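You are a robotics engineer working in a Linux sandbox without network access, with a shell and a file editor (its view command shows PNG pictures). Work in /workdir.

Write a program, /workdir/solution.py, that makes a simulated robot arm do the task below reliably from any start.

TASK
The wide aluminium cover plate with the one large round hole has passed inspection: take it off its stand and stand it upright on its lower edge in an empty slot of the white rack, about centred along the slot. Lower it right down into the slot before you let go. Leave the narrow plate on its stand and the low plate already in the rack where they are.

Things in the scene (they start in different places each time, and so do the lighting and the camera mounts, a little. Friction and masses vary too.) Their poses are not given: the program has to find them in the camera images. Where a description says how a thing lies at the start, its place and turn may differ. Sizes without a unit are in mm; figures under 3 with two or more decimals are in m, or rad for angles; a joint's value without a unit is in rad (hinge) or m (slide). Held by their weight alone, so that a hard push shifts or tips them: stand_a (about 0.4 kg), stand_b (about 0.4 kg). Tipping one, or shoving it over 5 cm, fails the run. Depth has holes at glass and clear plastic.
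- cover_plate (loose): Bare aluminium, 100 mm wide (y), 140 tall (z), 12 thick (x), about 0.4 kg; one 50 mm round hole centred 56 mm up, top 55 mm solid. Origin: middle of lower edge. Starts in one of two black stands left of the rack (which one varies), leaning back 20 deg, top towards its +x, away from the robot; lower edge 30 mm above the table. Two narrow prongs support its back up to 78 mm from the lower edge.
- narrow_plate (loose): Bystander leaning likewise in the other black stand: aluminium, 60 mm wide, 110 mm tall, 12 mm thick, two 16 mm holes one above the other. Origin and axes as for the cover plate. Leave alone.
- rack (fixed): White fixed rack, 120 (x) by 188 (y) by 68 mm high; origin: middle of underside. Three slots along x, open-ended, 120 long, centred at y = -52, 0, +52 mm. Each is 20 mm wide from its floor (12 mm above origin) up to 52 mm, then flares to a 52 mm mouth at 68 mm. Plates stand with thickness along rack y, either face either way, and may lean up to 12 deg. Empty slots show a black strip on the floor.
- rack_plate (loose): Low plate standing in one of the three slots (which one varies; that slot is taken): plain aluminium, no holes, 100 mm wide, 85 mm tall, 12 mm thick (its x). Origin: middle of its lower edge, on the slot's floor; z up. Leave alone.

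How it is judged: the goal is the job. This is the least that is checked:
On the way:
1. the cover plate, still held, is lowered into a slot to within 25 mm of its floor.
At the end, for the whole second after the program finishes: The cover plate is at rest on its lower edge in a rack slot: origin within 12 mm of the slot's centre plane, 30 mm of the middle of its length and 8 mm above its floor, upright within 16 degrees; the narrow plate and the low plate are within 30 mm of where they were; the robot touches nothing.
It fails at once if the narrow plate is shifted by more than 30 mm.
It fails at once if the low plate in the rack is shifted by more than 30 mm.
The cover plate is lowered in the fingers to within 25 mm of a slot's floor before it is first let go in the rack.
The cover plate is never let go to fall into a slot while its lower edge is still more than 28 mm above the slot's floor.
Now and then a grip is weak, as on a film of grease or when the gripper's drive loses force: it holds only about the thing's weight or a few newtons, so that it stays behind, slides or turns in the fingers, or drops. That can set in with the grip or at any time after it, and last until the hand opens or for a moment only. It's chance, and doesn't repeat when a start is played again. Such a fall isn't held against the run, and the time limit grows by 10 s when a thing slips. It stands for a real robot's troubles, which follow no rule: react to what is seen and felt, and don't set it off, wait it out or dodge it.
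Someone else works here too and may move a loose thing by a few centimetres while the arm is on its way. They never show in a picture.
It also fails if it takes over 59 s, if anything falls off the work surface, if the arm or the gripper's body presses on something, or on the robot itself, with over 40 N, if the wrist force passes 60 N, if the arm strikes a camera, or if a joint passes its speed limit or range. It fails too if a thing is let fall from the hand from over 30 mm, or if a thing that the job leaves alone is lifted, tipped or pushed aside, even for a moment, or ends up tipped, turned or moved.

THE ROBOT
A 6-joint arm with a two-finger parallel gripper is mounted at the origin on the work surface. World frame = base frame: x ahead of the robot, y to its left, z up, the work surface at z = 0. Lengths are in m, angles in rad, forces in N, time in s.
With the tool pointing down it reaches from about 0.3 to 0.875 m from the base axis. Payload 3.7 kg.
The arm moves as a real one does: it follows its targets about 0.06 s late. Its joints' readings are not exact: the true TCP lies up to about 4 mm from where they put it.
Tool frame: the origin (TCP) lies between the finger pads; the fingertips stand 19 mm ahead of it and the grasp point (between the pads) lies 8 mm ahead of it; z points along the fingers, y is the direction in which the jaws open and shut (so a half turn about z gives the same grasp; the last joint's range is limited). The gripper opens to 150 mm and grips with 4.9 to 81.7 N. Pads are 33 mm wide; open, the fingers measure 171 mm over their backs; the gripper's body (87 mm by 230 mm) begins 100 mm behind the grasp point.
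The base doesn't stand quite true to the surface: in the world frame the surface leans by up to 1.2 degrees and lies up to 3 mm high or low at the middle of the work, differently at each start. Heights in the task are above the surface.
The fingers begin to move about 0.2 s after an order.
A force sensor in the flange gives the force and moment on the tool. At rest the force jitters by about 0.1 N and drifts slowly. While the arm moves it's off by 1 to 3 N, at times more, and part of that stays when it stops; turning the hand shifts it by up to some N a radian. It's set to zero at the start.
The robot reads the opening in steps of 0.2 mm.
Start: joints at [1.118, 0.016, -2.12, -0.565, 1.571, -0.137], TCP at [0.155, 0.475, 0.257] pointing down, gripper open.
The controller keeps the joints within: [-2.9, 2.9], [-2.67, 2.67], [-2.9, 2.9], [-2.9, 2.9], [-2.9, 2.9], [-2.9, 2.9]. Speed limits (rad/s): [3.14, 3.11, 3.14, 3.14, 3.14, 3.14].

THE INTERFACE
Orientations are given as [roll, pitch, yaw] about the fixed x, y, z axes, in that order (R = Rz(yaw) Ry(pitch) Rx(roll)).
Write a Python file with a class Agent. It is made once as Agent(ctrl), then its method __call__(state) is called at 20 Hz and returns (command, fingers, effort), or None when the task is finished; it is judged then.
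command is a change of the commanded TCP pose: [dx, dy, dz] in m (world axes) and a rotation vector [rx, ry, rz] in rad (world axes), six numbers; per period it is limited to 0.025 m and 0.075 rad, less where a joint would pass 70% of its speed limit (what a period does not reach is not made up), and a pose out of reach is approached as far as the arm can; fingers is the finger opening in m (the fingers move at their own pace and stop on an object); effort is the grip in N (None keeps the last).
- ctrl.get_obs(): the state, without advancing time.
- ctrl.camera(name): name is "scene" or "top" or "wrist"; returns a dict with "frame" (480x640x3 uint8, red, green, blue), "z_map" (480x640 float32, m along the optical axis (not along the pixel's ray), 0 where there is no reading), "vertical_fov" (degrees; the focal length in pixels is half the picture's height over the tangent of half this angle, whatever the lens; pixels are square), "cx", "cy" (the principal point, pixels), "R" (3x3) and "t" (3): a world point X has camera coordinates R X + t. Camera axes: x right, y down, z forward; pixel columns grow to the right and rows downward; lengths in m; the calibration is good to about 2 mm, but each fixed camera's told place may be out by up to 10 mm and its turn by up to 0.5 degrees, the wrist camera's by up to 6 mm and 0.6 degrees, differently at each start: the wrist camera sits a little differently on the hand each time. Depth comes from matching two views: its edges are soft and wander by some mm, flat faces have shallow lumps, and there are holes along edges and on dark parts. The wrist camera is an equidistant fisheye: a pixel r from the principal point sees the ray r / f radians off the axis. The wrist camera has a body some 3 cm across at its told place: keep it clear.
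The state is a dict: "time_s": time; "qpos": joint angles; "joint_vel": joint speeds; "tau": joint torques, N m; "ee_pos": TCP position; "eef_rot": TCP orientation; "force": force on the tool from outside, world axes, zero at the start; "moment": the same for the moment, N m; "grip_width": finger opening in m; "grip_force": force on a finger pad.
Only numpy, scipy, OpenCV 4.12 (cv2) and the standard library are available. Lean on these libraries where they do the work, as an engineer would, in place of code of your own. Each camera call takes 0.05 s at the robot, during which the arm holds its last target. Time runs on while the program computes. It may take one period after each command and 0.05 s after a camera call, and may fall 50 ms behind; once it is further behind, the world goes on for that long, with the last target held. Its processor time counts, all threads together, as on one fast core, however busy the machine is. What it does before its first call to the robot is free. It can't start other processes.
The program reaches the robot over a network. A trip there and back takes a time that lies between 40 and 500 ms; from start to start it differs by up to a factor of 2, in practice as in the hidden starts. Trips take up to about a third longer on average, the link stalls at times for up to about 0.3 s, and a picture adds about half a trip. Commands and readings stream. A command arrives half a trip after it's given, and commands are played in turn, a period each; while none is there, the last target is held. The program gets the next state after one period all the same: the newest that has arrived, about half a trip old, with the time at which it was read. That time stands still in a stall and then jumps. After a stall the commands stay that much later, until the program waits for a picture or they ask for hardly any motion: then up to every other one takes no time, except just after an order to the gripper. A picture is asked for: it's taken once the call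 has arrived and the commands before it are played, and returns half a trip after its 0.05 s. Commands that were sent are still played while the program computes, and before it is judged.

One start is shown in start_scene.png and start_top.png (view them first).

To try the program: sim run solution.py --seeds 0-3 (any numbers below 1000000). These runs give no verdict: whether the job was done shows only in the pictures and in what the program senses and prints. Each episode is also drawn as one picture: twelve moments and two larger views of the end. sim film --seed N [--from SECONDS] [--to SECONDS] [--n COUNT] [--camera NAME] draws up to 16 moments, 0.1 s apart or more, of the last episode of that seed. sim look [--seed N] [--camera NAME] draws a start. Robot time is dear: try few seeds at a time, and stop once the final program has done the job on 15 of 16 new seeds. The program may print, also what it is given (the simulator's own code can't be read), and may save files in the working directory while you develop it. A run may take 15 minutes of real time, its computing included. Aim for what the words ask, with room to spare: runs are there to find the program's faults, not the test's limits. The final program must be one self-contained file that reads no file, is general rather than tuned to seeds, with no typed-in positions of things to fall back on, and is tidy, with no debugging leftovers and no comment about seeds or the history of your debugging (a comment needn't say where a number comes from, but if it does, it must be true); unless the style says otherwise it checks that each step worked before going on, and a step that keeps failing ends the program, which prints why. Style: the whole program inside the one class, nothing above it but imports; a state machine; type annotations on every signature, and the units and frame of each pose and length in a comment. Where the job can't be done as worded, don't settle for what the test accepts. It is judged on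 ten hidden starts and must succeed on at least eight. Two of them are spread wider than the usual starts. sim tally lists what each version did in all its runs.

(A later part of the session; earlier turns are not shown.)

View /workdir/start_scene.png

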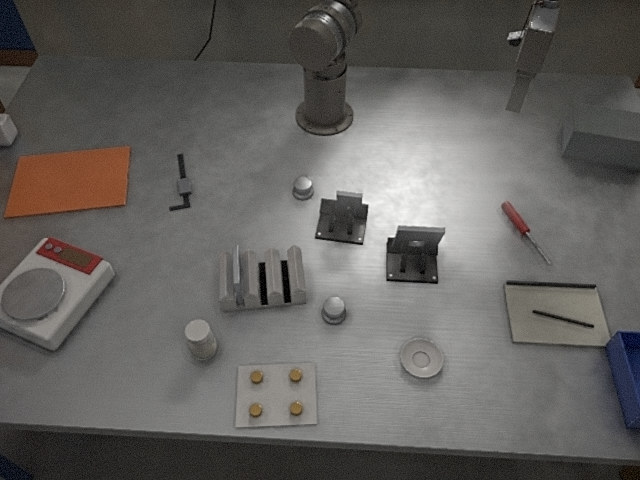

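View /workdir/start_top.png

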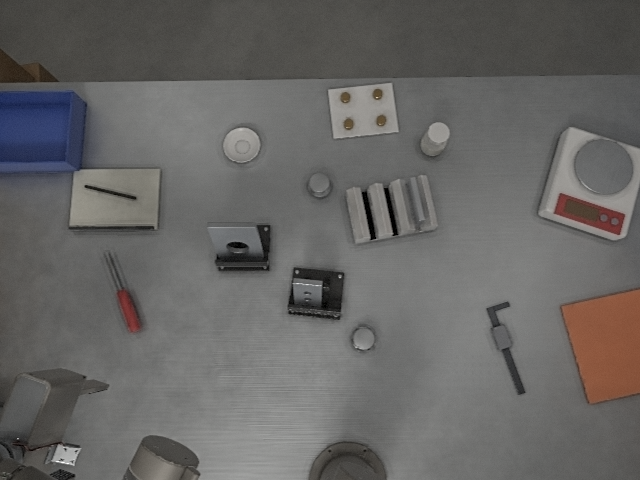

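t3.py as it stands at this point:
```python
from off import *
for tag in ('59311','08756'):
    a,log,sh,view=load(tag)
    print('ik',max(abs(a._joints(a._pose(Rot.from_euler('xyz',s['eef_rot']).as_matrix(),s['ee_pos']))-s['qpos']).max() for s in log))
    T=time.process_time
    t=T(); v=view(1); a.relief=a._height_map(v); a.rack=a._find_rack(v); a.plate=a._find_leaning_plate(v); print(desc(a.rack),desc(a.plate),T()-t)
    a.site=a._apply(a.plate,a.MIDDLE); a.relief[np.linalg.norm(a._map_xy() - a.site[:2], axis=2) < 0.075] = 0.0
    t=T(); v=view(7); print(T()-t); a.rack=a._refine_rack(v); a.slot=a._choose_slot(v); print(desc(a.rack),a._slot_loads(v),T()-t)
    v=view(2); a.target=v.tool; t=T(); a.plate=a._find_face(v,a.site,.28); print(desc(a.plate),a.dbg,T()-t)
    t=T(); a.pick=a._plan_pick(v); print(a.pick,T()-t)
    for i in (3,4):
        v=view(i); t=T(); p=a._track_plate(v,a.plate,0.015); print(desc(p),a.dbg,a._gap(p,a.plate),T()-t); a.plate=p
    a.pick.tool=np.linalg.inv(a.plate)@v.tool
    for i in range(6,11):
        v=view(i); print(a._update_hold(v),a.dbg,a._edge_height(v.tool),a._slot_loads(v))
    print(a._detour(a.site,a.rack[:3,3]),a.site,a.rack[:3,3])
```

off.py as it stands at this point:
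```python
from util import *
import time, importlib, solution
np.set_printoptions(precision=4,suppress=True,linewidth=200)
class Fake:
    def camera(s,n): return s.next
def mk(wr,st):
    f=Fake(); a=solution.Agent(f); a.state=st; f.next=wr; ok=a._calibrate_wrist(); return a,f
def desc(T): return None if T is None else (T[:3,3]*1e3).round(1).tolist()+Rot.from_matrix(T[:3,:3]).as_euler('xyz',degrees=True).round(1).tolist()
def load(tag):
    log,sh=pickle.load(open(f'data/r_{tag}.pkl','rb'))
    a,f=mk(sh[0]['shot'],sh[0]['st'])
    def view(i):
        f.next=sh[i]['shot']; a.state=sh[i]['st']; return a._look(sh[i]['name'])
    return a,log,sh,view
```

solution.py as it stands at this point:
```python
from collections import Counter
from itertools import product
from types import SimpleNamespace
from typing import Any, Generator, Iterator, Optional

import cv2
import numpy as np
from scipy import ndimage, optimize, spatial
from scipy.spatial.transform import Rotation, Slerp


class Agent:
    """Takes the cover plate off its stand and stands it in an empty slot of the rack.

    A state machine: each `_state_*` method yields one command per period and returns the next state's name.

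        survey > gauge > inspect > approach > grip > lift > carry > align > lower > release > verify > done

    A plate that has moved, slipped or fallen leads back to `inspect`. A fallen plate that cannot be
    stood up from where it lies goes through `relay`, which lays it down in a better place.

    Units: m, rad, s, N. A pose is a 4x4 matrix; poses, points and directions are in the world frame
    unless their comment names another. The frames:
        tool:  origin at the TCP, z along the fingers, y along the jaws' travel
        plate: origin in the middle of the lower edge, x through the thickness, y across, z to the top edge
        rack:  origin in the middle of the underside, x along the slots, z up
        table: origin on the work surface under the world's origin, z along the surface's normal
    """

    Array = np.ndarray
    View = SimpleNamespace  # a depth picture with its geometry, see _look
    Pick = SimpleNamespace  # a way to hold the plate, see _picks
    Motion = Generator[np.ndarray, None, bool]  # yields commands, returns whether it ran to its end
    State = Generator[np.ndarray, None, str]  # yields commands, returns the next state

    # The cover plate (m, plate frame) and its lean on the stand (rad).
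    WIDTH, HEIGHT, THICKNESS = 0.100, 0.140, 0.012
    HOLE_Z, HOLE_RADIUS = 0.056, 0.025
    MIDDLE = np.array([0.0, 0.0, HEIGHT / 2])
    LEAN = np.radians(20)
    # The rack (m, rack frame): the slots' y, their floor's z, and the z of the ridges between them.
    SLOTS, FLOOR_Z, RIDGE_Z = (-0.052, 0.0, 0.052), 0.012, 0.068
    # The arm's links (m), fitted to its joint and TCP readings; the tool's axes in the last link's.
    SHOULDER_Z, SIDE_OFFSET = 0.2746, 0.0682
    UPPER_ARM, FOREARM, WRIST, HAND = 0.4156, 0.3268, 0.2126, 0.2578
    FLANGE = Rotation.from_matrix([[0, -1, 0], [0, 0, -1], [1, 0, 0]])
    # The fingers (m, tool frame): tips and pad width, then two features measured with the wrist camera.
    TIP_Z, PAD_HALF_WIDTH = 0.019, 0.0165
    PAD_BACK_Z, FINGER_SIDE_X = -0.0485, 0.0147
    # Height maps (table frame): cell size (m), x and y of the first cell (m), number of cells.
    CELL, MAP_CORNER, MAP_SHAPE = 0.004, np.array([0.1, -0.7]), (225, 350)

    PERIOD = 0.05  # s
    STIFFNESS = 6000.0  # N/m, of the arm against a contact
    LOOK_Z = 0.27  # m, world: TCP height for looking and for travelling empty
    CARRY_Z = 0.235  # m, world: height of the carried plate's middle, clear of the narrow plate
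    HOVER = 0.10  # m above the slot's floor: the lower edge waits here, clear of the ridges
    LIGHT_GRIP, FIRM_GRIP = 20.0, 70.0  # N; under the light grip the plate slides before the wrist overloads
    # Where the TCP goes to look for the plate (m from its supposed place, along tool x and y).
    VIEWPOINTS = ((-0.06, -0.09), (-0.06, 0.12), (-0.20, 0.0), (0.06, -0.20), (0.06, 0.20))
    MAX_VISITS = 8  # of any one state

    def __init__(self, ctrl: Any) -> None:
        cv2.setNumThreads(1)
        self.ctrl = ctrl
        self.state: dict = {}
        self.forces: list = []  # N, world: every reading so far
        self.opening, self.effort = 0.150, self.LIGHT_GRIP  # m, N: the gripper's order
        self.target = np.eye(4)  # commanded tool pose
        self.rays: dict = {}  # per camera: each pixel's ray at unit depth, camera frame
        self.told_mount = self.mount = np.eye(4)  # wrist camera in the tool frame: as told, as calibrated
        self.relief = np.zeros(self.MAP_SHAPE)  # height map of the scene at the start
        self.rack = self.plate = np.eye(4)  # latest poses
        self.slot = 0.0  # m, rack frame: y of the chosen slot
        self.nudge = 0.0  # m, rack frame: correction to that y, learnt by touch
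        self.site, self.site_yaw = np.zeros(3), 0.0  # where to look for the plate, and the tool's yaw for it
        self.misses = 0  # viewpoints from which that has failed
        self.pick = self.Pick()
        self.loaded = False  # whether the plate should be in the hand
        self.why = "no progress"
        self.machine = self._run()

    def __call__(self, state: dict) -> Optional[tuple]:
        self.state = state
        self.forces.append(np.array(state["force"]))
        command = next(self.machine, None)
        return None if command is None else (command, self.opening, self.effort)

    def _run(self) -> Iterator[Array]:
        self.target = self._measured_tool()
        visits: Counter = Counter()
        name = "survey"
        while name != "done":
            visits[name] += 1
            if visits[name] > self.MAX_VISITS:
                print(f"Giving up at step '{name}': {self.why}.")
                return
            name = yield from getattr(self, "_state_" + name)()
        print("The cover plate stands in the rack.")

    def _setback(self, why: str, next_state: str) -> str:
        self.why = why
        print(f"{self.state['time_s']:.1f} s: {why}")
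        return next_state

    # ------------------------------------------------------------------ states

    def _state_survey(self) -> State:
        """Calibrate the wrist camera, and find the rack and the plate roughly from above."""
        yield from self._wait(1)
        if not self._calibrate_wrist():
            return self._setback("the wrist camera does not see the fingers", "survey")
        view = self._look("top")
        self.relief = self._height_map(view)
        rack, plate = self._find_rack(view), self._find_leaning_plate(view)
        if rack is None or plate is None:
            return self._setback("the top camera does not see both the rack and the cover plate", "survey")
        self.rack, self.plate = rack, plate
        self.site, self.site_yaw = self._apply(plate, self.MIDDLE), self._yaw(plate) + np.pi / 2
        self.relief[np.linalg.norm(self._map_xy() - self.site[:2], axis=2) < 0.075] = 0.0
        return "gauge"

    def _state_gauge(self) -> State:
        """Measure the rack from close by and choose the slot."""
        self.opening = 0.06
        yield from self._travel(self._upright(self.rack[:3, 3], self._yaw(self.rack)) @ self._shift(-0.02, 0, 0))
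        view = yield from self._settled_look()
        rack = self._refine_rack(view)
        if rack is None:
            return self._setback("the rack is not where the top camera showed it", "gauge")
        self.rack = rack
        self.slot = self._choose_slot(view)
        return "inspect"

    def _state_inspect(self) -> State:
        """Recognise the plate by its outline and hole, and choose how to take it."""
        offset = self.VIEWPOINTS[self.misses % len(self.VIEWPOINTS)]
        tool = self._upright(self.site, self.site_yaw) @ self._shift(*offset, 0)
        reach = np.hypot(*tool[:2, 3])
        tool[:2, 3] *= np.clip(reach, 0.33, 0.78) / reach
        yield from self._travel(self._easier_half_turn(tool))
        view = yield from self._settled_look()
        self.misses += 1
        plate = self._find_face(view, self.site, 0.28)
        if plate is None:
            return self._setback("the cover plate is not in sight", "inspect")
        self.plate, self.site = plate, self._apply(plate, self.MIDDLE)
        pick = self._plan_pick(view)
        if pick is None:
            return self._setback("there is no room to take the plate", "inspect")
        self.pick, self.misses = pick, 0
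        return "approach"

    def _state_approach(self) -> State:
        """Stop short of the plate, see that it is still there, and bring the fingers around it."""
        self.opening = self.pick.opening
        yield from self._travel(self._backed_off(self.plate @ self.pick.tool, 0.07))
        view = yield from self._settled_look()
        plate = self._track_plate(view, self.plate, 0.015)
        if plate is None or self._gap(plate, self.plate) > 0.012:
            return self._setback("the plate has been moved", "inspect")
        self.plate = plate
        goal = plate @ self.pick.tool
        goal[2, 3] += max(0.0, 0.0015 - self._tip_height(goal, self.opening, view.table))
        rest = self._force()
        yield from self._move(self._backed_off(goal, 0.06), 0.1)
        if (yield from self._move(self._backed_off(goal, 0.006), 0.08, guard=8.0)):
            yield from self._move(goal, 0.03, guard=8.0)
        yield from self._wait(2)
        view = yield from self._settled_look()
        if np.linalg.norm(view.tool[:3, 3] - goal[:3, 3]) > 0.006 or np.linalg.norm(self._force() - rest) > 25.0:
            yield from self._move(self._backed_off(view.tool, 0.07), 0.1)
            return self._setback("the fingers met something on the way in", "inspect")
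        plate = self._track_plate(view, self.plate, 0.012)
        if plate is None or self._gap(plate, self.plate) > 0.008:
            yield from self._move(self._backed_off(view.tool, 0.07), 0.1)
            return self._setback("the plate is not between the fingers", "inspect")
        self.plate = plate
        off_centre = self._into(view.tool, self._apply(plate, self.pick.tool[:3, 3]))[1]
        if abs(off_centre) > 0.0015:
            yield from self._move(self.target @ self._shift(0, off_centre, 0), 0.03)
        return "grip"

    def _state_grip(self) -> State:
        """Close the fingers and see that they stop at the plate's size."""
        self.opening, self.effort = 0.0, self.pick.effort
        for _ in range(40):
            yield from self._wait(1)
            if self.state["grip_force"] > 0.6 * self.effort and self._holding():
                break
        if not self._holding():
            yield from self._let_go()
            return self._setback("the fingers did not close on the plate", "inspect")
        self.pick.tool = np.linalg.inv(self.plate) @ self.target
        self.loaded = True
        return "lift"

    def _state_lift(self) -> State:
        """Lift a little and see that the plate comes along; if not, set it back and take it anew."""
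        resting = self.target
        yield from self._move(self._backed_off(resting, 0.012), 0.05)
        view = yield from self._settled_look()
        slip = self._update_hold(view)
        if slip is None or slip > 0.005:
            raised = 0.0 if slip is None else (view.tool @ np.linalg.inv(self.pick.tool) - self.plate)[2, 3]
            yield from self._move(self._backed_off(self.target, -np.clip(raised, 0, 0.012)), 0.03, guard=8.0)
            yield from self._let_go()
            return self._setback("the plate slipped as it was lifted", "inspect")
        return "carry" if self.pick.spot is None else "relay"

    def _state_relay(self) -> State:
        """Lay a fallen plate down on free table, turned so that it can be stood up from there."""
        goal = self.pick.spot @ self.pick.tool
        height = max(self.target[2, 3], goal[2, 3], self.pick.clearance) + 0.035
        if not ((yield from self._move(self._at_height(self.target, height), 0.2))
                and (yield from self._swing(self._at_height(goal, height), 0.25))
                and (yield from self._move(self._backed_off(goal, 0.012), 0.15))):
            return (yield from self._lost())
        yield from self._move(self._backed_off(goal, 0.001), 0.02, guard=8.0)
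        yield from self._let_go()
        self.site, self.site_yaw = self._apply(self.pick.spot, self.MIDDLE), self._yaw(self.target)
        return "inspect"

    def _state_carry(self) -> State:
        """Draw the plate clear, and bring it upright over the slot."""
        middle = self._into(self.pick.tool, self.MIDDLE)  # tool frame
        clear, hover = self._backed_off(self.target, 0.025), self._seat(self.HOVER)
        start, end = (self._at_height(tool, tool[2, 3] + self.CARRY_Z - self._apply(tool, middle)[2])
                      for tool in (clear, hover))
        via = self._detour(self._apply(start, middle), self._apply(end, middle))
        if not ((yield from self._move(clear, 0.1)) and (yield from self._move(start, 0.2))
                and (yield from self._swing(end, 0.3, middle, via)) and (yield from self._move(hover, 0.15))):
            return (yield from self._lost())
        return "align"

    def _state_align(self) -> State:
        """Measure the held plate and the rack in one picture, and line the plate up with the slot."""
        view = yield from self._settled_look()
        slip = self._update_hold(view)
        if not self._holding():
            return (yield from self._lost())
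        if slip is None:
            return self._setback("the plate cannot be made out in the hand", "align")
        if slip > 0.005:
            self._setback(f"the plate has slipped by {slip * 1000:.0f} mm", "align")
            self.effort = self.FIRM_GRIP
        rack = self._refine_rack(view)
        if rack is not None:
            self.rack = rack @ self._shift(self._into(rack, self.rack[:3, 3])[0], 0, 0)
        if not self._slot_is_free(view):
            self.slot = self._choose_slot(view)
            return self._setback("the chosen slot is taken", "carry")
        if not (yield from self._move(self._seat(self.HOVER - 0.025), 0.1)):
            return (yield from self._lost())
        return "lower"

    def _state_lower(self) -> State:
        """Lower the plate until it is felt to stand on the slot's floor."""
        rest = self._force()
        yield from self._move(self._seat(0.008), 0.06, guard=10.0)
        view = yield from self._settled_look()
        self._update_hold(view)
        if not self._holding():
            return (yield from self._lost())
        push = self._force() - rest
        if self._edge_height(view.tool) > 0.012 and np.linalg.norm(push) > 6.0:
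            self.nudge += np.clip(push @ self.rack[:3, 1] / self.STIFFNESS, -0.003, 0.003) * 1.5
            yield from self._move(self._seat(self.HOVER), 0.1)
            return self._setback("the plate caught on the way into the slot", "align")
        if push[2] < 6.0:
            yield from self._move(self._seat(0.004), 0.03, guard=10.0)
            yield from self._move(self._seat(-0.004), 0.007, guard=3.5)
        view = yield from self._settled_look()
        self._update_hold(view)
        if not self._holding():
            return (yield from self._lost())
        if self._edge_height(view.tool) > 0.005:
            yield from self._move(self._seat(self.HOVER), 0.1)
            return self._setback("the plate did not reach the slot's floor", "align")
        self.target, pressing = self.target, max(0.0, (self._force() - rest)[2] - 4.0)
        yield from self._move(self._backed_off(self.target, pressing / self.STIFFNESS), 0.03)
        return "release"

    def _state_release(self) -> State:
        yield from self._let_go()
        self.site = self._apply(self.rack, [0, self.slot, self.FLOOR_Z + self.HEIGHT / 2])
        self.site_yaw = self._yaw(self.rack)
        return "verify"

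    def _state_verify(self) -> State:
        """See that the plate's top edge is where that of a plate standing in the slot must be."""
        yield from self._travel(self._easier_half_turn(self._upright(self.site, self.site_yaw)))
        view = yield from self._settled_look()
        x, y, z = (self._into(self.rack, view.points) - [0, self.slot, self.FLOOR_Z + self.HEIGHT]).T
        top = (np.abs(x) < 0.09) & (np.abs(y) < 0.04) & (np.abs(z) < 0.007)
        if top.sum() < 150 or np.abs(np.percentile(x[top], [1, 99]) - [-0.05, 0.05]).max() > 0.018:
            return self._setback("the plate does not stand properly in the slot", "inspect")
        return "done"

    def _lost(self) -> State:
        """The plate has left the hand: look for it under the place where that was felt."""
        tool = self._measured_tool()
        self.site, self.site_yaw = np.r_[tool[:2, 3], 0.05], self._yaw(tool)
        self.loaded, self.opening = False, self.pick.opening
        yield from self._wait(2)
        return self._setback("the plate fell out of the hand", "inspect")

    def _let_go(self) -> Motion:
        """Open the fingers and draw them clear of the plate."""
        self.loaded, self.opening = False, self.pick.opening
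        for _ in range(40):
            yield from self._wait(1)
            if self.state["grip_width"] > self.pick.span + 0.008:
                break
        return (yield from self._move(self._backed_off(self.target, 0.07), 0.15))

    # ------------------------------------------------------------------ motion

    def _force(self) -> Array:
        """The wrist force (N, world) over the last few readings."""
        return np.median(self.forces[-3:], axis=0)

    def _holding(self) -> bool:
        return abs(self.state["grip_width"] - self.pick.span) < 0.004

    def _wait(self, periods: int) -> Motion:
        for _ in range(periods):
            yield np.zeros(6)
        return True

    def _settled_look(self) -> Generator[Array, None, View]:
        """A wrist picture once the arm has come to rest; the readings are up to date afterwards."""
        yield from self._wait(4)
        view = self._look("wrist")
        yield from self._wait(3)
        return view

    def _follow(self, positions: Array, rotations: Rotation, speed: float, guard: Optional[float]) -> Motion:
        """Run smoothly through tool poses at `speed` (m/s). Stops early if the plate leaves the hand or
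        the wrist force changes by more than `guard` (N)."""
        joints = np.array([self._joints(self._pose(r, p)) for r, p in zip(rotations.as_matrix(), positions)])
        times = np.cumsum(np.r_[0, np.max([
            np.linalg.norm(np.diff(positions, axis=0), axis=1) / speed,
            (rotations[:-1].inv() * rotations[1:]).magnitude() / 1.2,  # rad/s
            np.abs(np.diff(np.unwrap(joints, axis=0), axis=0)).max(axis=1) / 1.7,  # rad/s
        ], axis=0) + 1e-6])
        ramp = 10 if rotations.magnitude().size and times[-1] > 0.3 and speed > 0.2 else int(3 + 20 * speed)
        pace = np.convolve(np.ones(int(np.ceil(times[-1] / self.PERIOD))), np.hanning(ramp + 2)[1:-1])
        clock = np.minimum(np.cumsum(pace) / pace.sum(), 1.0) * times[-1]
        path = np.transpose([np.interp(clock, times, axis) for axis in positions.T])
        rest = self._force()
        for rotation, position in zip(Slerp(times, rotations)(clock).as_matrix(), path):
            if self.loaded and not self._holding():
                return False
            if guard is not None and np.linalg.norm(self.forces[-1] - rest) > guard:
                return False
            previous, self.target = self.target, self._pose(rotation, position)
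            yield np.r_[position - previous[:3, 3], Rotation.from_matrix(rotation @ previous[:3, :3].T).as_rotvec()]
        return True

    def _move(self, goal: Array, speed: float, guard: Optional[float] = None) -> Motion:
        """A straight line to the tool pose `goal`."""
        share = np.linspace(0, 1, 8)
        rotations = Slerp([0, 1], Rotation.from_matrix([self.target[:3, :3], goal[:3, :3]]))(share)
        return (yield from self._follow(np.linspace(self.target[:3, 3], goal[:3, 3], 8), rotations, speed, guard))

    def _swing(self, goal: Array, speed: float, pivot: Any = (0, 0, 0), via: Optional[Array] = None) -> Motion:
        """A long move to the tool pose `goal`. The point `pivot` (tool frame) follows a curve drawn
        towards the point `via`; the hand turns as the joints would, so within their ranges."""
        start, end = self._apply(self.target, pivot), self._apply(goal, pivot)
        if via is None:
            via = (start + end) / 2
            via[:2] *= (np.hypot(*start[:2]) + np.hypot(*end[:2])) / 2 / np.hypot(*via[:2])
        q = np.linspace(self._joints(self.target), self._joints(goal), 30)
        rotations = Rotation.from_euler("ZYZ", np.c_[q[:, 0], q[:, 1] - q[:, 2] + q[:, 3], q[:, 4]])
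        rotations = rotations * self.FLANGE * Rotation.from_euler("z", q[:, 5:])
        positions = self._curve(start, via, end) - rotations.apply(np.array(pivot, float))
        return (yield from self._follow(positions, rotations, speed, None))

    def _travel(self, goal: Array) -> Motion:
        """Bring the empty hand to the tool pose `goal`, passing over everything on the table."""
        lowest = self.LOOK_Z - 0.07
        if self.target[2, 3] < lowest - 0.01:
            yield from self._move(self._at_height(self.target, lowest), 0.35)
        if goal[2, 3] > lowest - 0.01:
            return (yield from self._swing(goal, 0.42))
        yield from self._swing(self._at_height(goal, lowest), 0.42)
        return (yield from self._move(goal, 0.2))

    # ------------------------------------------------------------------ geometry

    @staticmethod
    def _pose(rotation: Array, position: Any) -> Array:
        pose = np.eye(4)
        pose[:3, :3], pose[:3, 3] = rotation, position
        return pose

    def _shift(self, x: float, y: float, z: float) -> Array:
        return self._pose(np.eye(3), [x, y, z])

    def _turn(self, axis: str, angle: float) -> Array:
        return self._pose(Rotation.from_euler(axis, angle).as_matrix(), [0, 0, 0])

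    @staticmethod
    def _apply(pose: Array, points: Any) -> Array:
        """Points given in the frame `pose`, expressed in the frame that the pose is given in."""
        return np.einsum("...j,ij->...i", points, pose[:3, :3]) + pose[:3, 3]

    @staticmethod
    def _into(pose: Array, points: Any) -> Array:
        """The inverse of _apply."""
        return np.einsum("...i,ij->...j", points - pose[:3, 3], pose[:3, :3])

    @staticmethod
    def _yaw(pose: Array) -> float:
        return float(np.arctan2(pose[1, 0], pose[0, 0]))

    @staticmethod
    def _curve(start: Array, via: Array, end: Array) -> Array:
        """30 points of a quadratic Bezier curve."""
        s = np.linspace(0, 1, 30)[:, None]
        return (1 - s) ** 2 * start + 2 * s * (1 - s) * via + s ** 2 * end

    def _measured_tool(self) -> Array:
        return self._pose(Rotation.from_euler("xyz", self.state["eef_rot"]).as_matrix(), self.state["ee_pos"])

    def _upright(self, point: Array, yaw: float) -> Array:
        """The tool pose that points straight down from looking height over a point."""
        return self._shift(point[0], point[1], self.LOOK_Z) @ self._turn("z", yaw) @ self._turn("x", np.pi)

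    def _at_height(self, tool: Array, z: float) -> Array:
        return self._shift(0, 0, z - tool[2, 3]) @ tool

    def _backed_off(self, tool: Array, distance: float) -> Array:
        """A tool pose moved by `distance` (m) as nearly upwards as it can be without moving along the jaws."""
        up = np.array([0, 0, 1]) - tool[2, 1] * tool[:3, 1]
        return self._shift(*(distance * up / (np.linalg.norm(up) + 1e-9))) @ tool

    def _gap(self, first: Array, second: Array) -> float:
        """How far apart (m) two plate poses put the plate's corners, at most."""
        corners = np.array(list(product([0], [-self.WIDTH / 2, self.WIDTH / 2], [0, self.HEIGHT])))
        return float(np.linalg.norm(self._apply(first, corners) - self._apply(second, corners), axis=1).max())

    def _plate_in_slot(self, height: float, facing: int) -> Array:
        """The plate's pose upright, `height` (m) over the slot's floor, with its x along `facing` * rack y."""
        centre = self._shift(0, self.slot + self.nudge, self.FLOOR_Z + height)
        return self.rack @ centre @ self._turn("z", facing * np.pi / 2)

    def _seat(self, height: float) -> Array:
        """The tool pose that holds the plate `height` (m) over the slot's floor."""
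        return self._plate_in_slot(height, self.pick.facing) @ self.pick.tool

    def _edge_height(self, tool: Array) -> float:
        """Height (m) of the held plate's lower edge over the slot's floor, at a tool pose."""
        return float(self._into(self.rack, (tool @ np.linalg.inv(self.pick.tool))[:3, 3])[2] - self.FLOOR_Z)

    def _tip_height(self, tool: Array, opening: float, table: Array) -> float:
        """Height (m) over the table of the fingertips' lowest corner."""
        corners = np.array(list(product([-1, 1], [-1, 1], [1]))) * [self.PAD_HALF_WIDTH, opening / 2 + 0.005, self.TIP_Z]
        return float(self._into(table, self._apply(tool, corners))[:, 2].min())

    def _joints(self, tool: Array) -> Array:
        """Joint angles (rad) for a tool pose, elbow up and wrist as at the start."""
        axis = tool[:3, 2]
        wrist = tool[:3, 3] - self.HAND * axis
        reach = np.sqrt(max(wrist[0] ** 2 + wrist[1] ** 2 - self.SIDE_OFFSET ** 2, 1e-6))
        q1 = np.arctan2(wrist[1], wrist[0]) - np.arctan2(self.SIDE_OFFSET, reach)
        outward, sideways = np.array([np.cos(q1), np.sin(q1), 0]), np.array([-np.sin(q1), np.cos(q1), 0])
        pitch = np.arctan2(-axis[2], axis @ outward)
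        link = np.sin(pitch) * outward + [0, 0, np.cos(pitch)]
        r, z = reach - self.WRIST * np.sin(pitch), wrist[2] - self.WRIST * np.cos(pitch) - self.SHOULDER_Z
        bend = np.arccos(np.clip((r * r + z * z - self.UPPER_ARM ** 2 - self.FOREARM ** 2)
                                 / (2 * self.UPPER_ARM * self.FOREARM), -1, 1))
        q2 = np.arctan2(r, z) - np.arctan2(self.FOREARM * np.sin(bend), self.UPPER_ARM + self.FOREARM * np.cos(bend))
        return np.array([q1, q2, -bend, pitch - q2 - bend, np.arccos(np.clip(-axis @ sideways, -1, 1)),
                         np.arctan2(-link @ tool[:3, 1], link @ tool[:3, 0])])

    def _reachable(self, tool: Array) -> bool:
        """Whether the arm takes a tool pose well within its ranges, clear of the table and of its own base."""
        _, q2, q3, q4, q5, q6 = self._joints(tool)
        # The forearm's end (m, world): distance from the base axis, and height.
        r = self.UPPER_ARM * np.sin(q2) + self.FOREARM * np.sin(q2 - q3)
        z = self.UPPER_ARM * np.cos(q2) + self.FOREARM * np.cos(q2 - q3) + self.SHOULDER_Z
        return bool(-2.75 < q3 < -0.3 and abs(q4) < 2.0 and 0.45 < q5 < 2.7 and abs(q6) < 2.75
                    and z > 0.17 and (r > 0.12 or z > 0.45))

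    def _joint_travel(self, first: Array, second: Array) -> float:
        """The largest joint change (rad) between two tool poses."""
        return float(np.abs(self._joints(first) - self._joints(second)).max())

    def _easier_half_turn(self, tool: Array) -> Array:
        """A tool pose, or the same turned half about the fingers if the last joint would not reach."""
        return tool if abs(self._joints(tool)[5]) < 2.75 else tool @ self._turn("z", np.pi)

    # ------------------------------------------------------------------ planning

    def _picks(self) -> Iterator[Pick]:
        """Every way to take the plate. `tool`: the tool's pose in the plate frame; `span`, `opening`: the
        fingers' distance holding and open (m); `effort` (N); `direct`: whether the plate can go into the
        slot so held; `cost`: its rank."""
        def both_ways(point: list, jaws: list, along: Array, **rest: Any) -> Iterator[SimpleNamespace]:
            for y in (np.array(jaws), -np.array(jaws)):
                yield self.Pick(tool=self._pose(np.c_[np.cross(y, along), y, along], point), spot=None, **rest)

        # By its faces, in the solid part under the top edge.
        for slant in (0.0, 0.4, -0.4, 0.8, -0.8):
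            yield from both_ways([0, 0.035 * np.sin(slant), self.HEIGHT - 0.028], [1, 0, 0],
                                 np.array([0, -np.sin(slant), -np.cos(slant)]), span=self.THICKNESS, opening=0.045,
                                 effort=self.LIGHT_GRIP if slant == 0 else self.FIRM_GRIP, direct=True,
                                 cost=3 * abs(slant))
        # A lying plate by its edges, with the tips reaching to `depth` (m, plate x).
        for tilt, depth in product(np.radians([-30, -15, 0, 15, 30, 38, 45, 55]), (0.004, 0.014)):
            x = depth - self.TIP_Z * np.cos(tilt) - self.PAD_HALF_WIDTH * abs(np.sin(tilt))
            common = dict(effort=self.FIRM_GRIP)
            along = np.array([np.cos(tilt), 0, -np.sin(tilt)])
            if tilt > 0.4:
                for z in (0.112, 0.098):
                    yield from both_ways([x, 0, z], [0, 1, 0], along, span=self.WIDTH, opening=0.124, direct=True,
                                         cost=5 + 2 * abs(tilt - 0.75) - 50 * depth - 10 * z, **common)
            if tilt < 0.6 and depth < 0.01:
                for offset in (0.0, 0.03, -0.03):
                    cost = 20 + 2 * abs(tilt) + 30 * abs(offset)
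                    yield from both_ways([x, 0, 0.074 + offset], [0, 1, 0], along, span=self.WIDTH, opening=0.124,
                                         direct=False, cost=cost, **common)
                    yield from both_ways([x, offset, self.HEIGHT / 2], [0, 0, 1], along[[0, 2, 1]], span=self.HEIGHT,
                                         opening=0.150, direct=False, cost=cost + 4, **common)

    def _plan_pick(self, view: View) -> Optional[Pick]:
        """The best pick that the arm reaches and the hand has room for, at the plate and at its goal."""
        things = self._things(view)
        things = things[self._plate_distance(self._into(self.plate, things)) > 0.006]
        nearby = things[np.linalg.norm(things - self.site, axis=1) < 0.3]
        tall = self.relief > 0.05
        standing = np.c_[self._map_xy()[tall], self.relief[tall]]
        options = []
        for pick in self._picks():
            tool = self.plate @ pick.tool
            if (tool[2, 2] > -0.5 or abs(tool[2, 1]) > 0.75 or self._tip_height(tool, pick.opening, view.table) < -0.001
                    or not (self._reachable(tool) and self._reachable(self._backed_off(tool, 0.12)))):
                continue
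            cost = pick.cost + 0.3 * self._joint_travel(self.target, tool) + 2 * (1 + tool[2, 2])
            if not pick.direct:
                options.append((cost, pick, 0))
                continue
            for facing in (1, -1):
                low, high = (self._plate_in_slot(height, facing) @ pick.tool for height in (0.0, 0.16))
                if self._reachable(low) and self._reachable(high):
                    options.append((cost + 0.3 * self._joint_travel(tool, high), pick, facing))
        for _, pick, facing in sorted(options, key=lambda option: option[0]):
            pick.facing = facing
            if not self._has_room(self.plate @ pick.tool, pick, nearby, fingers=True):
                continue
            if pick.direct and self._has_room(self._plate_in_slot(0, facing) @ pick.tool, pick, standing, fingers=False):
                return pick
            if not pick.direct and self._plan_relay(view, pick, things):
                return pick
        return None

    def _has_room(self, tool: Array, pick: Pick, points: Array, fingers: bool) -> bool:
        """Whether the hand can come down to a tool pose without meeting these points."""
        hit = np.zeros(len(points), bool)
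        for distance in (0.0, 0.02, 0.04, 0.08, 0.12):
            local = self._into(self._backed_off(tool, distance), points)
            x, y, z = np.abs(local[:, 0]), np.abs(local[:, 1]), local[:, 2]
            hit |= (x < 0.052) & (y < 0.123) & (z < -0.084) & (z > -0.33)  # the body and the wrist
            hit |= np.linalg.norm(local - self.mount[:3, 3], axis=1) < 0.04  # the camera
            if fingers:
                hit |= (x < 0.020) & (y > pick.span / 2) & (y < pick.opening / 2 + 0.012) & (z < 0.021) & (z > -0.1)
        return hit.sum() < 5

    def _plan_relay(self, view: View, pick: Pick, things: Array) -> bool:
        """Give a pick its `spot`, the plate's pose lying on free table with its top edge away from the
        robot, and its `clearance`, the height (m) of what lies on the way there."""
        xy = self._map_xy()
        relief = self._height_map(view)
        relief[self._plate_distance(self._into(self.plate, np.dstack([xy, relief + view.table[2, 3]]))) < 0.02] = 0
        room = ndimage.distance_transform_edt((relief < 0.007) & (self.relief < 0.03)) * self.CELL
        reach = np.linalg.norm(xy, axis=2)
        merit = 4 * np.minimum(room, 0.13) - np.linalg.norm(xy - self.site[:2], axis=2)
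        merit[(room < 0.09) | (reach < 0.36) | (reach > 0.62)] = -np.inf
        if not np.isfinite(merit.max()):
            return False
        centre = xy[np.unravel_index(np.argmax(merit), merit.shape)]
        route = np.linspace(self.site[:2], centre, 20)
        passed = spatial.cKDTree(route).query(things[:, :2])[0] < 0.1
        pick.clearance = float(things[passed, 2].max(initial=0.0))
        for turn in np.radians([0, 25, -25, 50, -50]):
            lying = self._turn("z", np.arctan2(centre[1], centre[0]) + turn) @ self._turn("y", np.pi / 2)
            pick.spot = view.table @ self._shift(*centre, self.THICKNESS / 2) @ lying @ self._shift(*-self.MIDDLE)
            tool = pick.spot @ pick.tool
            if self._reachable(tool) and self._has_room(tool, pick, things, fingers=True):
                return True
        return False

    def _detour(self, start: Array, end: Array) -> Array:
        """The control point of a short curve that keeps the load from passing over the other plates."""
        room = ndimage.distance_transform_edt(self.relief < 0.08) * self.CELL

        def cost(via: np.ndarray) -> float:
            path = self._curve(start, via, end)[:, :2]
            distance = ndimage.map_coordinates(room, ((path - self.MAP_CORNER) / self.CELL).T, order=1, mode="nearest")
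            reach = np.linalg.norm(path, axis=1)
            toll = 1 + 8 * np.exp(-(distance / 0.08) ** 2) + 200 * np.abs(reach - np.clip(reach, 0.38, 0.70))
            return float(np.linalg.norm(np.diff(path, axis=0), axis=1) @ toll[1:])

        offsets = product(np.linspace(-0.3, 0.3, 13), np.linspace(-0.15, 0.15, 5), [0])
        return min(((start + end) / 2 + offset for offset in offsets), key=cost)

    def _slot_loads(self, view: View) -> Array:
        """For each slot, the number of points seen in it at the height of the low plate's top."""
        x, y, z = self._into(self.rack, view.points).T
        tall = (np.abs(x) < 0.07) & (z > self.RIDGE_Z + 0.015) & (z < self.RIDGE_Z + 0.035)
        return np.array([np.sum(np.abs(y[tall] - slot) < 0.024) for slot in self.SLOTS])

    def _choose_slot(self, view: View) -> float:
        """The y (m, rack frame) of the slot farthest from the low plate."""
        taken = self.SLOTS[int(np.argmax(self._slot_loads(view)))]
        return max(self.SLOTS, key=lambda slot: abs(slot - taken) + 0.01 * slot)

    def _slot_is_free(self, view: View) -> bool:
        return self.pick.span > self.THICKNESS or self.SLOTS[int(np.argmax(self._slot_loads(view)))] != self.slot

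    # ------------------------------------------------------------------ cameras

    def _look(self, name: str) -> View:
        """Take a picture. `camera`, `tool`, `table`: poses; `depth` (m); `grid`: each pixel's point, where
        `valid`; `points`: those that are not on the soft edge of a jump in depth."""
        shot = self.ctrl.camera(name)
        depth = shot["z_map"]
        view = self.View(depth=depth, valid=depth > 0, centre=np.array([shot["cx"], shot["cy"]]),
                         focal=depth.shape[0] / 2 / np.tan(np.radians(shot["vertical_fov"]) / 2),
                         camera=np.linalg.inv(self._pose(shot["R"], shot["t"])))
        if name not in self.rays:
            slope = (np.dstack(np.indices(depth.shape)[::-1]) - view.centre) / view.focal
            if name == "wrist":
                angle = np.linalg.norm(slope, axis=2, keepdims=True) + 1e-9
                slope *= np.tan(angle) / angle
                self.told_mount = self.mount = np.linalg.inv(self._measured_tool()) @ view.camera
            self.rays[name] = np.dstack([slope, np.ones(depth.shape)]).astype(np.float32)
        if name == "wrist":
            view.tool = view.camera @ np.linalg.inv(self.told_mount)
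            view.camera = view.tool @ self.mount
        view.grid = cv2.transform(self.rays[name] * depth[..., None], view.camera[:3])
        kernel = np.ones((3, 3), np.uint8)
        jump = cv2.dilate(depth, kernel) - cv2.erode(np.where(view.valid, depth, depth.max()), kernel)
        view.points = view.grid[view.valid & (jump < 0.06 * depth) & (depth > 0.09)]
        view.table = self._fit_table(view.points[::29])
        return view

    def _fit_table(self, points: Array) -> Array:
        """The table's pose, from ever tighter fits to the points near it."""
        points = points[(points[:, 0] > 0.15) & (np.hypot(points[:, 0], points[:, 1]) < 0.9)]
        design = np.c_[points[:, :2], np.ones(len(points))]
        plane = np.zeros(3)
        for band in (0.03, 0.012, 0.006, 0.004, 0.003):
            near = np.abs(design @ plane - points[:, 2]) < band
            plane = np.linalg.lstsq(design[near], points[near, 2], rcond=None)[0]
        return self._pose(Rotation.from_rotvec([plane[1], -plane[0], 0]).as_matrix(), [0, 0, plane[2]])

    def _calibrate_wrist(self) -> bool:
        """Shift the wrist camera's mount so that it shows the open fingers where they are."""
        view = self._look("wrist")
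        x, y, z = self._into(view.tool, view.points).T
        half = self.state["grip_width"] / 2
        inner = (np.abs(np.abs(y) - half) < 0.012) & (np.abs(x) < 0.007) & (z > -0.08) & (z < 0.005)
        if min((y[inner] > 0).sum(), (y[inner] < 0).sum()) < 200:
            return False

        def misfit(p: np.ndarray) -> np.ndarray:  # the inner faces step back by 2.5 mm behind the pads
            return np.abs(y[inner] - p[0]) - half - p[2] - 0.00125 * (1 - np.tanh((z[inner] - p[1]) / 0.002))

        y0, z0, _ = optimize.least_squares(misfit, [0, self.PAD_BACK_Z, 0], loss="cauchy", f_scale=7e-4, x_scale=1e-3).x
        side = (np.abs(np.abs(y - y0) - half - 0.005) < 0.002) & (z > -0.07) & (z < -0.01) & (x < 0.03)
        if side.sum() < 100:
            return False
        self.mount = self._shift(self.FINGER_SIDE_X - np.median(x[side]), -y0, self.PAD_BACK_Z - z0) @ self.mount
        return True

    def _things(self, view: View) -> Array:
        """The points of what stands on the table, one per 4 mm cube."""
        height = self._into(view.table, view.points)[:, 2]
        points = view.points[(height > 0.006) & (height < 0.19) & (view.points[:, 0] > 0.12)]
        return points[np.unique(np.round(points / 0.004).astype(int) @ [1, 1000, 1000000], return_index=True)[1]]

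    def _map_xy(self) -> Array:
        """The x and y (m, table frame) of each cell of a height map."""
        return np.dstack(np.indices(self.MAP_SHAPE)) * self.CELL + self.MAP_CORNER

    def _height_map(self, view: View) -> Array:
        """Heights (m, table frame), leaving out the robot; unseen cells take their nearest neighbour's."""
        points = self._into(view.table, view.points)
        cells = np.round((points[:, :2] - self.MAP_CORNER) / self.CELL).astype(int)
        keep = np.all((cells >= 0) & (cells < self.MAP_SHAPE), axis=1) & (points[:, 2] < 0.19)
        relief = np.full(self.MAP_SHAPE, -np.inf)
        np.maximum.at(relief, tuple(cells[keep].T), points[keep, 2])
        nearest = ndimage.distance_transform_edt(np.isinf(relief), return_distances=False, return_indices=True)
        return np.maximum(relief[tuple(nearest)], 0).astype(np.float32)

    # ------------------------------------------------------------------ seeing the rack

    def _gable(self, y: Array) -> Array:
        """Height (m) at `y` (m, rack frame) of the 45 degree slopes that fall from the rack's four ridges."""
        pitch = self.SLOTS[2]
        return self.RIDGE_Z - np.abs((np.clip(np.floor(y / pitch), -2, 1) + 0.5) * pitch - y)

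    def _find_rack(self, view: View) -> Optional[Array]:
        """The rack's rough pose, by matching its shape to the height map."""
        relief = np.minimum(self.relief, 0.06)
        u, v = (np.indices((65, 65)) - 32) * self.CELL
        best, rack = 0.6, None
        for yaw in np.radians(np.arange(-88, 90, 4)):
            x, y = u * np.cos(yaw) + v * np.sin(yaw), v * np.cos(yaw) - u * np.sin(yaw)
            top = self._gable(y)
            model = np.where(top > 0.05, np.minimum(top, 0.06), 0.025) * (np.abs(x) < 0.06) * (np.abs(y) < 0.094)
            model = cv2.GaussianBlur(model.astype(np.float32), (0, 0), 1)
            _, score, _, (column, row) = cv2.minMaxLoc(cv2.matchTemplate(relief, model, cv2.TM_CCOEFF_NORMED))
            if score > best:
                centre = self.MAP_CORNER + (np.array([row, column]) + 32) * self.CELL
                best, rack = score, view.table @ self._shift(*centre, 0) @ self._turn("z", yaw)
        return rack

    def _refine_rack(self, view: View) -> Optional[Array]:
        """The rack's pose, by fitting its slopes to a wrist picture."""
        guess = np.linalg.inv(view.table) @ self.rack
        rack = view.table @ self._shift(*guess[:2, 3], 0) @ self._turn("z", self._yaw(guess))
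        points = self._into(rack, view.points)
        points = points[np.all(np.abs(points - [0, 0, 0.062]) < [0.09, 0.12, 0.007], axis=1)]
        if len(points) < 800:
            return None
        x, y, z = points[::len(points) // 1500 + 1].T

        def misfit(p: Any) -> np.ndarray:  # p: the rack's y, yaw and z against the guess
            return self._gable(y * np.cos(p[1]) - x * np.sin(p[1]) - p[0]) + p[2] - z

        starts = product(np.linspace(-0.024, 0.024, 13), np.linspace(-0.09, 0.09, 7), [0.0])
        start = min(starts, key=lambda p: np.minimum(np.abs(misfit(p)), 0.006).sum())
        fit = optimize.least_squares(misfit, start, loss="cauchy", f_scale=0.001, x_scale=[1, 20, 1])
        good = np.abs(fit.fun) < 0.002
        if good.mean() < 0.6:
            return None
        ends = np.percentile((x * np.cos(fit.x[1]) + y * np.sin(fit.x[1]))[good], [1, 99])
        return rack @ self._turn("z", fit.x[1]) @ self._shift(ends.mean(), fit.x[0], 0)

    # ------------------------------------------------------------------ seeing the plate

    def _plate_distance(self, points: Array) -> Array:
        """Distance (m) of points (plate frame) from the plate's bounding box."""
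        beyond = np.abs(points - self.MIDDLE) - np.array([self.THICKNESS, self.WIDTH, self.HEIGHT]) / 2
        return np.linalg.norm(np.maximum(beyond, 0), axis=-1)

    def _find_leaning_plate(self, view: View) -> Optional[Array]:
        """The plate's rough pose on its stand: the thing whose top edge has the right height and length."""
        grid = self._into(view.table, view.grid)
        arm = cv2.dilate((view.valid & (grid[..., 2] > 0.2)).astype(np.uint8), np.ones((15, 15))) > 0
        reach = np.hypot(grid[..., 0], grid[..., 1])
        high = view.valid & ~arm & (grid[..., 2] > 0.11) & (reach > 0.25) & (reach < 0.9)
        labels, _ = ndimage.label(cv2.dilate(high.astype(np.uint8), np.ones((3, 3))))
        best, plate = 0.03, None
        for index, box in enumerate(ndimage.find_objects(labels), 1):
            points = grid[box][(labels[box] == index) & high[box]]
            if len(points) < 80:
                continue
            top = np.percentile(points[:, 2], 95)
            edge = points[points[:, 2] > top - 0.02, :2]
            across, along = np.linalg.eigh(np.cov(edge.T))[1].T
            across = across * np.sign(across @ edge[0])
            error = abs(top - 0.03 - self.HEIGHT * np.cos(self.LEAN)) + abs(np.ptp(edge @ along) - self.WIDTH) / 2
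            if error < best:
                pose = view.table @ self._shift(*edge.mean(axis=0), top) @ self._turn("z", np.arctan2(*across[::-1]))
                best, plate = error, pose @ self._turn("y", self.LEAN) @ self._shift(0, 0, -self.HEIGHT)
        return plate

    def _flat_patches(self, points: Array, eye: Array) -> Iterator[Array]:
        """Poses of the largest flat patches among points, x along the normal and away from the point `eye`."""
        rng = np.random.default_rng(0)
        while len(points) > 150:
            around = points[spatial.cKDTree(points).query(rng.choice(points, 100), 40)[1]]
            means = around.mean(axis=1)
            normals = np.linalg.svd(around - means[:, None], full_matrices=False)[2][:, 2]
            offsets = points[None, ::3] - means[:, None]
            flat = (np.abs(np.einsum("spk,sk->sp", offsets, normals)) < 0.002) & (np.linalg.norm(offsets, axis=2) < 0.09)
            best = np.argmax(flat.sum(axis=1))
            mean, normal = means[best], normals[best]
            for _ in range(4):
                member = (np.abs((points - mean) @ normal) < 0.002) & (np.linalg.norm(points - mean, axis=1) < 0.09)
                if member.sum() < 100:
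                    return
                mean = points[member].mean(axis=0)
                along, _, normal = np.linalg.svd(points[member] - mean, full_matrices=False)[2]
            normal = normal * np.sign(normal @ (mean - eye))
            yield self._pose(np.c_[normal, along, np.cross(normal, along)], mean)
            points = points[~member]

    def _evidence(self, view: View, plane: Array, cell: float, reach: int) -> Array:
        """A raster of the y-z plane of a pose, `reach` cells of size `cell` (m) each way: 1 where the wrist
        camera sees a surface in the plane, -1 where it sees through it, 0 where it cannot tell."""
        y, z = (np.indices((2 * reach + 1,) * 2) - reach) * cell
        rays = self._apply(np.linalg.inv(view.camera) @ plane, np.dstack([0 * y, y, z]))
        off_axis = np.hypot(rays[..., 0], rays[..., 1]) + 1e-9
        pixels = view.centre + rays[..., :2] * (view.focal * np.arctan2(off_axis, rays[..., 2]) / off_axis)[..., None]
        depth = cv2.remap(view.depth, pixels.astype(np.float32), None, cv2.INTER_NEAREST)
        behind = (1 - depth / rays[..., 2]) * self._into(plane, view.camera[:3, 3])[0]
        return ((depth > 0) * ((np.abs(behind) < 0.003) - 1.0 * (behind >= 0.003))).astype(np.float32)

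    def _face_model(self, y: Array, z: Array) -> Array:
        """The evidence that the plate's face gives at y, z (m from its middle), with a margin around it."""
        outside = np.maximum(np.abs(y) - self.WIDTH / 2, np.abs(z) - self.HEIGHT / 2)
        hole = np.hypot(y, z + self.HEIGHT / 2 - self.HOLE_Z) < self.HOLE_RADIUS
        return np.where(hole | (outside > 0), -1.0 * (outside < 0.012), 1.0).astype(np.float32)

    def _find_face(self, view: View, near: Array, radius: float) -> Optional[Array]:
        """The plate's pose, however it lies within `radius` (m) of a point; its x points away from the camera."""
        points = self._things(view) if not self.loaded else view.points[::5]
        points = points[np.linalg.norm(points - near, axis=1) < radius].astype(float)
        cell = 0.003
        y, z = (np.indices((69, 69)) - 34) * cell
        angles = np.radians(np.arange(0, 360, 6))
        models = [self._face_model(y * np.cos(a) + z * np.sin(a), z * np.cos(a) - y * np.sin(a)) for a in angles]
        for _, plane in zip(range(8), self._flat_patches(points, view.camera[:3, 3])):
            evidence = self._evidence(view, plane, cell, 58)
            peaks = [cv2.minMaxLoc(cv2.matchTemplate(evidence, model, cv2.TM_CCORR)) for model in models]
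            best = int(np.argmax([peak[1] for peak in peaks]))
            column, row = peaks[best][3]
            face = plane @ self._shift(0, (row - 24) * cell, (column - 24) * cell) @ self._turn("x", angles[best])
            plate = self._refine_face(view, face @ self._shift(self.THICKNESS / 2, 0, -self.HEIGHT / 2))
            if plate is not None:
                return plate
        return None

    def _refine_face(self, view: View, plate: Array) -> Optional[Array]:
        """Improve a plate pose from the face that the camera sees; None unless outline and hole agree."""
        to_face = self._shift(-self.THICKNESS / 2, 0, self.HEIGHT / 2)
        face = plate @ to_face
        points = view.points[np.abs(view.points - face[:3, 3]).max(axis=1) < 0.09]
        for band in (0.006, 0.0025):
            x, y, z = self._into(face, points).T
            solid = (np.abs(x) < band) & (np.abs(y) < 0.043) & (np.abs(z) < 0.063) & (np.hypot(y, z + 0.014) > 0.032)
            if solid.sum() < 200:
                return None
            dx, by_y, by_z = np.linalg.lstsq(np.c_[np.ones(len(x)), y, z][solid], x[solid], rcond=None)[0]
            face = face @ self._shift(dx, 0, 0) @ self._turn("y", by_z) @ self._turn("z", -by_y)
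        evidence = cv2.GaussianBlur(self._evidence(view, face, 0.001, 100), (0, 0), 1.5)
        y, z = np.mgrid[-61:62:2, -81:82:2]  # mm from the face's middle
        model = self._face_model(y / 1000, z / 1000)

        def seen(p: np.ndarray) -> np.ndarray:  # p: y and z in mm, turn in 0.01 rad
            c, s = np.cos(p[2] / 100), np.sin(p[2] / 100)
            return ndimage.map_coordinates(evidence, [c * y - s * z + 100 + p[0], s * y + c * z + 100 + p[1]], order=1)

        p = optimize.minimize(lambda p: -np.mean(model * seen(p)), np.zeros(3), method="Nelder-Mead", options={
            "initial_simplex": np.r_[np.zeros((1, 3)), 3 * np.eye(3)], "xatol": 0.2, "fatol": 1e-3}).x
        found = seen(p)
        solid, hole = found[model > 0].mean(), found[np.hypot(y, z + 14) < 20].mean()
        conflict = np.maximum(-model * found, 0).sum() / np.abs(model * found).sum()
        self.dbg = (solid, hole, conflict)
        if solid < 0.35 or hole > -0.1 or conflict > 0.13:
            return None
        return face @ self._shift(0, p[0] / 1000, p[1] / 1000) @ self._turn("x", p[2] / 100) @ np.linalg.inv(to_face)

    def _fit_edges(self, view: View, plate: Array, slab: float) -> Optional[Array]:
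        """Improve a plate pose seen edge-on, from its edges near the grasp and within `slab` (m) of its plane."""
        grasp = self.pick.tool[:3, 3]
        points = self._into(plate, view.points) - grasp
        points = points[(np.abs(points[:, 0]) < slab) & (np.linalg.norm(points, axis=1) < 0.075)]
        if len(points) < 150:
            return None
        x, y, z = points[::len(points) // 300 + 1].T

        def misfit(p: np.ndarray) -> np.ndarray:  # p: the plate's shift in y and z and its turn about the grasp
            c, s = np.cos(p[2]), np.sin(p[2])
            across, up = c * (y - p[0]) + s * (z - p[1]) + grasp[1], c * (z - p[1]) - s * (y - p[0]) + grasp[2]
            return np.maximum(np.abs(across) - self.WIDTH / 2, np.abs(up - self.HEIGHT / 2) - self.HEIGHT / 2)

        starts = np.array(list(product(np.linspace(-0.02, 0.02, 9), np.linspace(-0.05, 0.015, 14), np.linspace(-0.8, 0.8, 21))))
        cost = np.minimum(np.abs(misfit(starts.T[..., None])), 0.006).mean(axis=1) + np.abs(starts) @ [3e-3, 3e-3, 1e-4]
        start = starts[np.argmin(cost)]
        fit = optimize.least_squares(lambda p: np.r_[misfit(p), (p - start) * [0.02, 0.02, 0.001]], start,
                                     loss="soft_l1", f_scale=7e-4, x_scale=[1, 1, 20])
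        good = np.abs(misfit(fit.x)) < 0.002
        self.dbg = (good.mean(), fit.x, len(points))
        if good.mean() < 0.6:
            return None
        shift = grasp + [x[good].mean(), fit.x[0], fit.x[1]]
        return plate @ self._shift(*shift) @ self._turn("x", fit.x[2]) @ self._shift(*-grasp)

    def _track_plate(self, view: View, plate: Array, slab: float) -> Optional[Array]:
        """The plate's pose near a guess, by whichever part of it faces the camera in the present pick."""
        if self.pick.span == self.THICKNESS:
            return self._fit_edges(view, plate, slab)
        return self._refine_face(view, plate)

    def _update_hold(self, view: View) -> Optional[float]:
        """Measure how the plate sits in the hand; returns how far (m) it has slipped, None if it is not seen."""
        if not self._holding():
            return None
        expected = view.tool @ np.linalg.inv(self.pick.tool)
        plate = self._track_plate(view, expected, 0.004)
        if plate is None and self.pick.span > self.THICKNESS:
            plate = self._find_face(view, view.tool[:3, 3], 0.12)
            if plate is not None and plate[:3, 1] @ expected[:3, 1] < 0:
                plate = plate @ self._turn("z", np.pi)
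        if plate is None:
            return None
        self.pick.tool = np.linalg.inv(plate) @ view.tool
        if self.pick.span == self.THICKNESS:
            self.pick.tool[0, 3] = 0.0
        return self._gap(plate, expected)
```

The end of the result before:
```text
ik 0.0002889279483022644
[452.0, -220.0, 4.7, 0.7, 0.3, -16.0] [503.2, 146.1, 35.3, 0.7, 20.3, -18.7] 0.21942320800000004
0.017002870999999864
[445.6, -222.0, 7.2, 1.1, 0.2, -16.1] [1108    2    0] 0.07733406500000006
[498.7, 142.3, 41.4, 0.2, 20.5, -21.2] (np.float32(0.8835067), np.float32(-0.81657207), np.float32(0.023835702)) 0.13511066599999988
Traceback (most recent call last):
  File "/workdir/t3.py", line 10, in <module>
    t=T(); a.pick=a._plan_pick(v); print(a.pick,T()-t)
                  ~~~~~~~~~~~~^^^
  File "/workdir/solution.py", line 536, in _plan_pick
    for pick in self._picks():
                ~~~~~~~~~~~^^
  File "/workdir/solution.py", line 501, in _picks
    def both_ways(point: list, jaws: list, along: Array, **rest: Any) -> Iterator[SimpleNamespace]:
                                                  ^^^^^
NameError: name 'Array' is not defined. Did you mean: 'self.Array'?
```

```bash
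cd /workdir; sed -i 's/jaws: list, along: Array, /jaws: list, along: np.ndarray, /' solution.py; python3 t3.py
cat > t4.py <<'E'
from off import *
a,log,sh,view=load('59311')
v=view(1); a.relief=a._height_map(v); a.rack=a._find_rack(v); v=view(7); a.rack=a._refine_rack(v); a.slot=a._choose_slot(v)
a.relief*=0
v.points=v.points[:1]*0+[.5,0,0]; v.table=np.eye(4)
a._plan_relay=lambda *x:True
for r in (0.3,0.34,0.4,0.5,0.6,0.7,0.8):
    out=[]
    for d in range(-180,180,20):
        a.plate=a._shift(r,0,0.006)@a._turn('z',np.radians(d))@a._turn('y',np.pi/2)@a._shift(0,0,-0.07); a.site=np.array([r,0,0])
        p=a._plan_pick(v)
        out.append('   -' if p is None else ' %s%02d'%('D' if p.direct else 'r',abs(np.degrees(np.arcsin(p.tool[2,2])))+.5))
    print(r,''.join(out))
E
python3 t4.py
```

```text
ik 0.0002889279483022644
[452.0, -220.0, 4.7, 0.7, 0.3, -16.0] [503.2, 146.1, 35.3, 0.7, 20.3, -18.7] 0.2318644860000001
0.01903675799999993
[445.6, -222.0, 7.2, 1.1, 0.2, -16.1] [1108    2    0] 0.08484705000000003
[498.7, 142.3, 41.4, 0.2, 20.5, -21.2] (np.float32(0.8835067), np.float32(-0.81657207), np.float32(0.023835702)) 0.15676706299999998
namespace(tool=array([[ 0.   ,  1.   ,  0.   ,  0.   ],
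       [ 1.   ,  0.   , -0.   ,  0.   ],
       [-0.   ,  0.   , -1.   ,  0.112],
       [ 0.   ,  0.   ,  0.   ,  1.   ]]), spot=None, span=0.012, opening=0.045, effort=20.0, direct=True, cost=0.0, facing=-1) 0.05431295699999983
[500.2, 142.0, 39.0, 0.9, 20.5, -21.2] (np.float64(0.8214285714285714), array([-0.0011, -0.0018,  0.0121]), 2237) 0.0036011088607948083 0.07575117600000003
[501.7, 143.5, 38.1, 1.1, 20.5, -21.2] (np.float64(0.8439716312056738), array([ 0.0015, -0.0006,  0.0038]), 4217) 0.00235034191740037 0.06223538899999981
0.002273649965074957 (np.float64(0.9897610921501706), array([-0.001 , -0.0007, -0.0085]), 2926) 0.024517300563905723 [0 0 0]
0.0002165480173827198 (np.float64(0.9965870307167235), array([ 0.0001, -0.    , -0.0017]), 2921) 0.1597991934476445 [1108    2    0]
0.0005475208435196569 (np.float64(0.9890909090909091), array([-0.0005,  0.    ,  0.0001]), 3015) 0.06877283033390007 [1856    0    1]
0.0005000905017200615 (np.float64(0.9898648648648649), array([ 0.0005, -0.0001, -0.0005]), 2958) 0.004553293676559527 [2942    0   19]
0.0014227165419421102 (np.float64(0.9965986394557823), array([-0.0002,  0.0001, -0.0094]), 2938) -0.003705055968688302 [3033    0   19]
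[ 0.4358 -0.1923  0.054 ] [0.526  0.1375 0.1009] [ 0.4456 -0.222   0.0072]
ik 0.0002916447498768626
[579.9, -156.0, -4.2, 0.5, 1.0, 8.0] [419.1, 189.3, 26.4, 0.6, 21.0, 14.8] 0.2531400370000001
0.00988748500000014
[584.6, -172.6, 3.4, 0.2, 0.9, 8.2] [1158    3    0] 0.061432481999999844
[434.5, 176.0, 37.2, 0.1, 20.8, 13.1] (np.float32(0.9007006), np.float32(-0.89038587), np.float32(0.022519527)) 0.15261889999999978
namespace(tool=array([[ 0.8192,  0.    ,  0.5736, -0.0104],
       [ 0.    , -1.    ,  0.    ,  0.    ],
       [ 0.5736,  0.    , -0.8192,  0.112 ],
       [ 0.    ,  0.    ,  0.    ,  1.    ]]), spot=None, span=0.1, opening=0.124, direct=True, cost=np.float64(3.599862177193762), effort=70.0, facing=-1) 0.06880367000000032
0.3  r30 r30 r30 r30 D55 D38 D38 D38 D38 D38 D38 D38 D38 D38 r00 r30 r30 r30
0.34  r15 r15 r15 r30 D45 D38 D38 D38 D38 D38 D38 D38 D38 D38 D55 r30 r15 r15
0.4  r00 r00 r00 r00 D38 D38 D38 D38 D38 D38 D38 D38 D38 D38 D38 r00 r00 r00
0.5  r00 r00 r00 D38 D38 D38 D38 D38 D38 D38 D38 D38 D38 D38 D38 r00 r00 r00
0.6  r00 r00 r00 D38 D38 D38 D38 D38 D38 D38 D38 D38 D38 D38 D38 D38 r00 r00
0.7  r00 r00 D30 D38 D38 D38 D38 D38 D30 D30 D30 D38 D38 D38 D38 D38 r00 r00
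0.8  r00 r00 D30 D38 D38 D38 D30 r00 r00 r00 r00 r00 D30 D38 D38 D38 r00 r00
Traceback (most recent call last):
  File "/workdir/t3.py", line 12, in <module>
    v=view(i); t=T(); p=a._track_plate(v,a.plate,0.015); print(desc(p),a.dbg,a._gap(p,a.plate),T()-t); a.plate=p
                                                                             ~~~~~~^^^^^^^^^^^
  File "/workdir/solution.py", line 442, in _gap
    return float(np.linalg.norm(self._apply(first, corners) - self._apply(second, corners), axis=1).max())
                                ~~~~~~~~~~~^^^^^^^^^^^^^^^^
  File "/workdir/solution.py", line 407, in _apply
    return np.einsum("...j,ij->...i", points, pose[:3, :3]) + pose[:3, 3]
                                              ~~~~^^^^^^^^
TypeError: 'NoneType' object is not subscriptable
```

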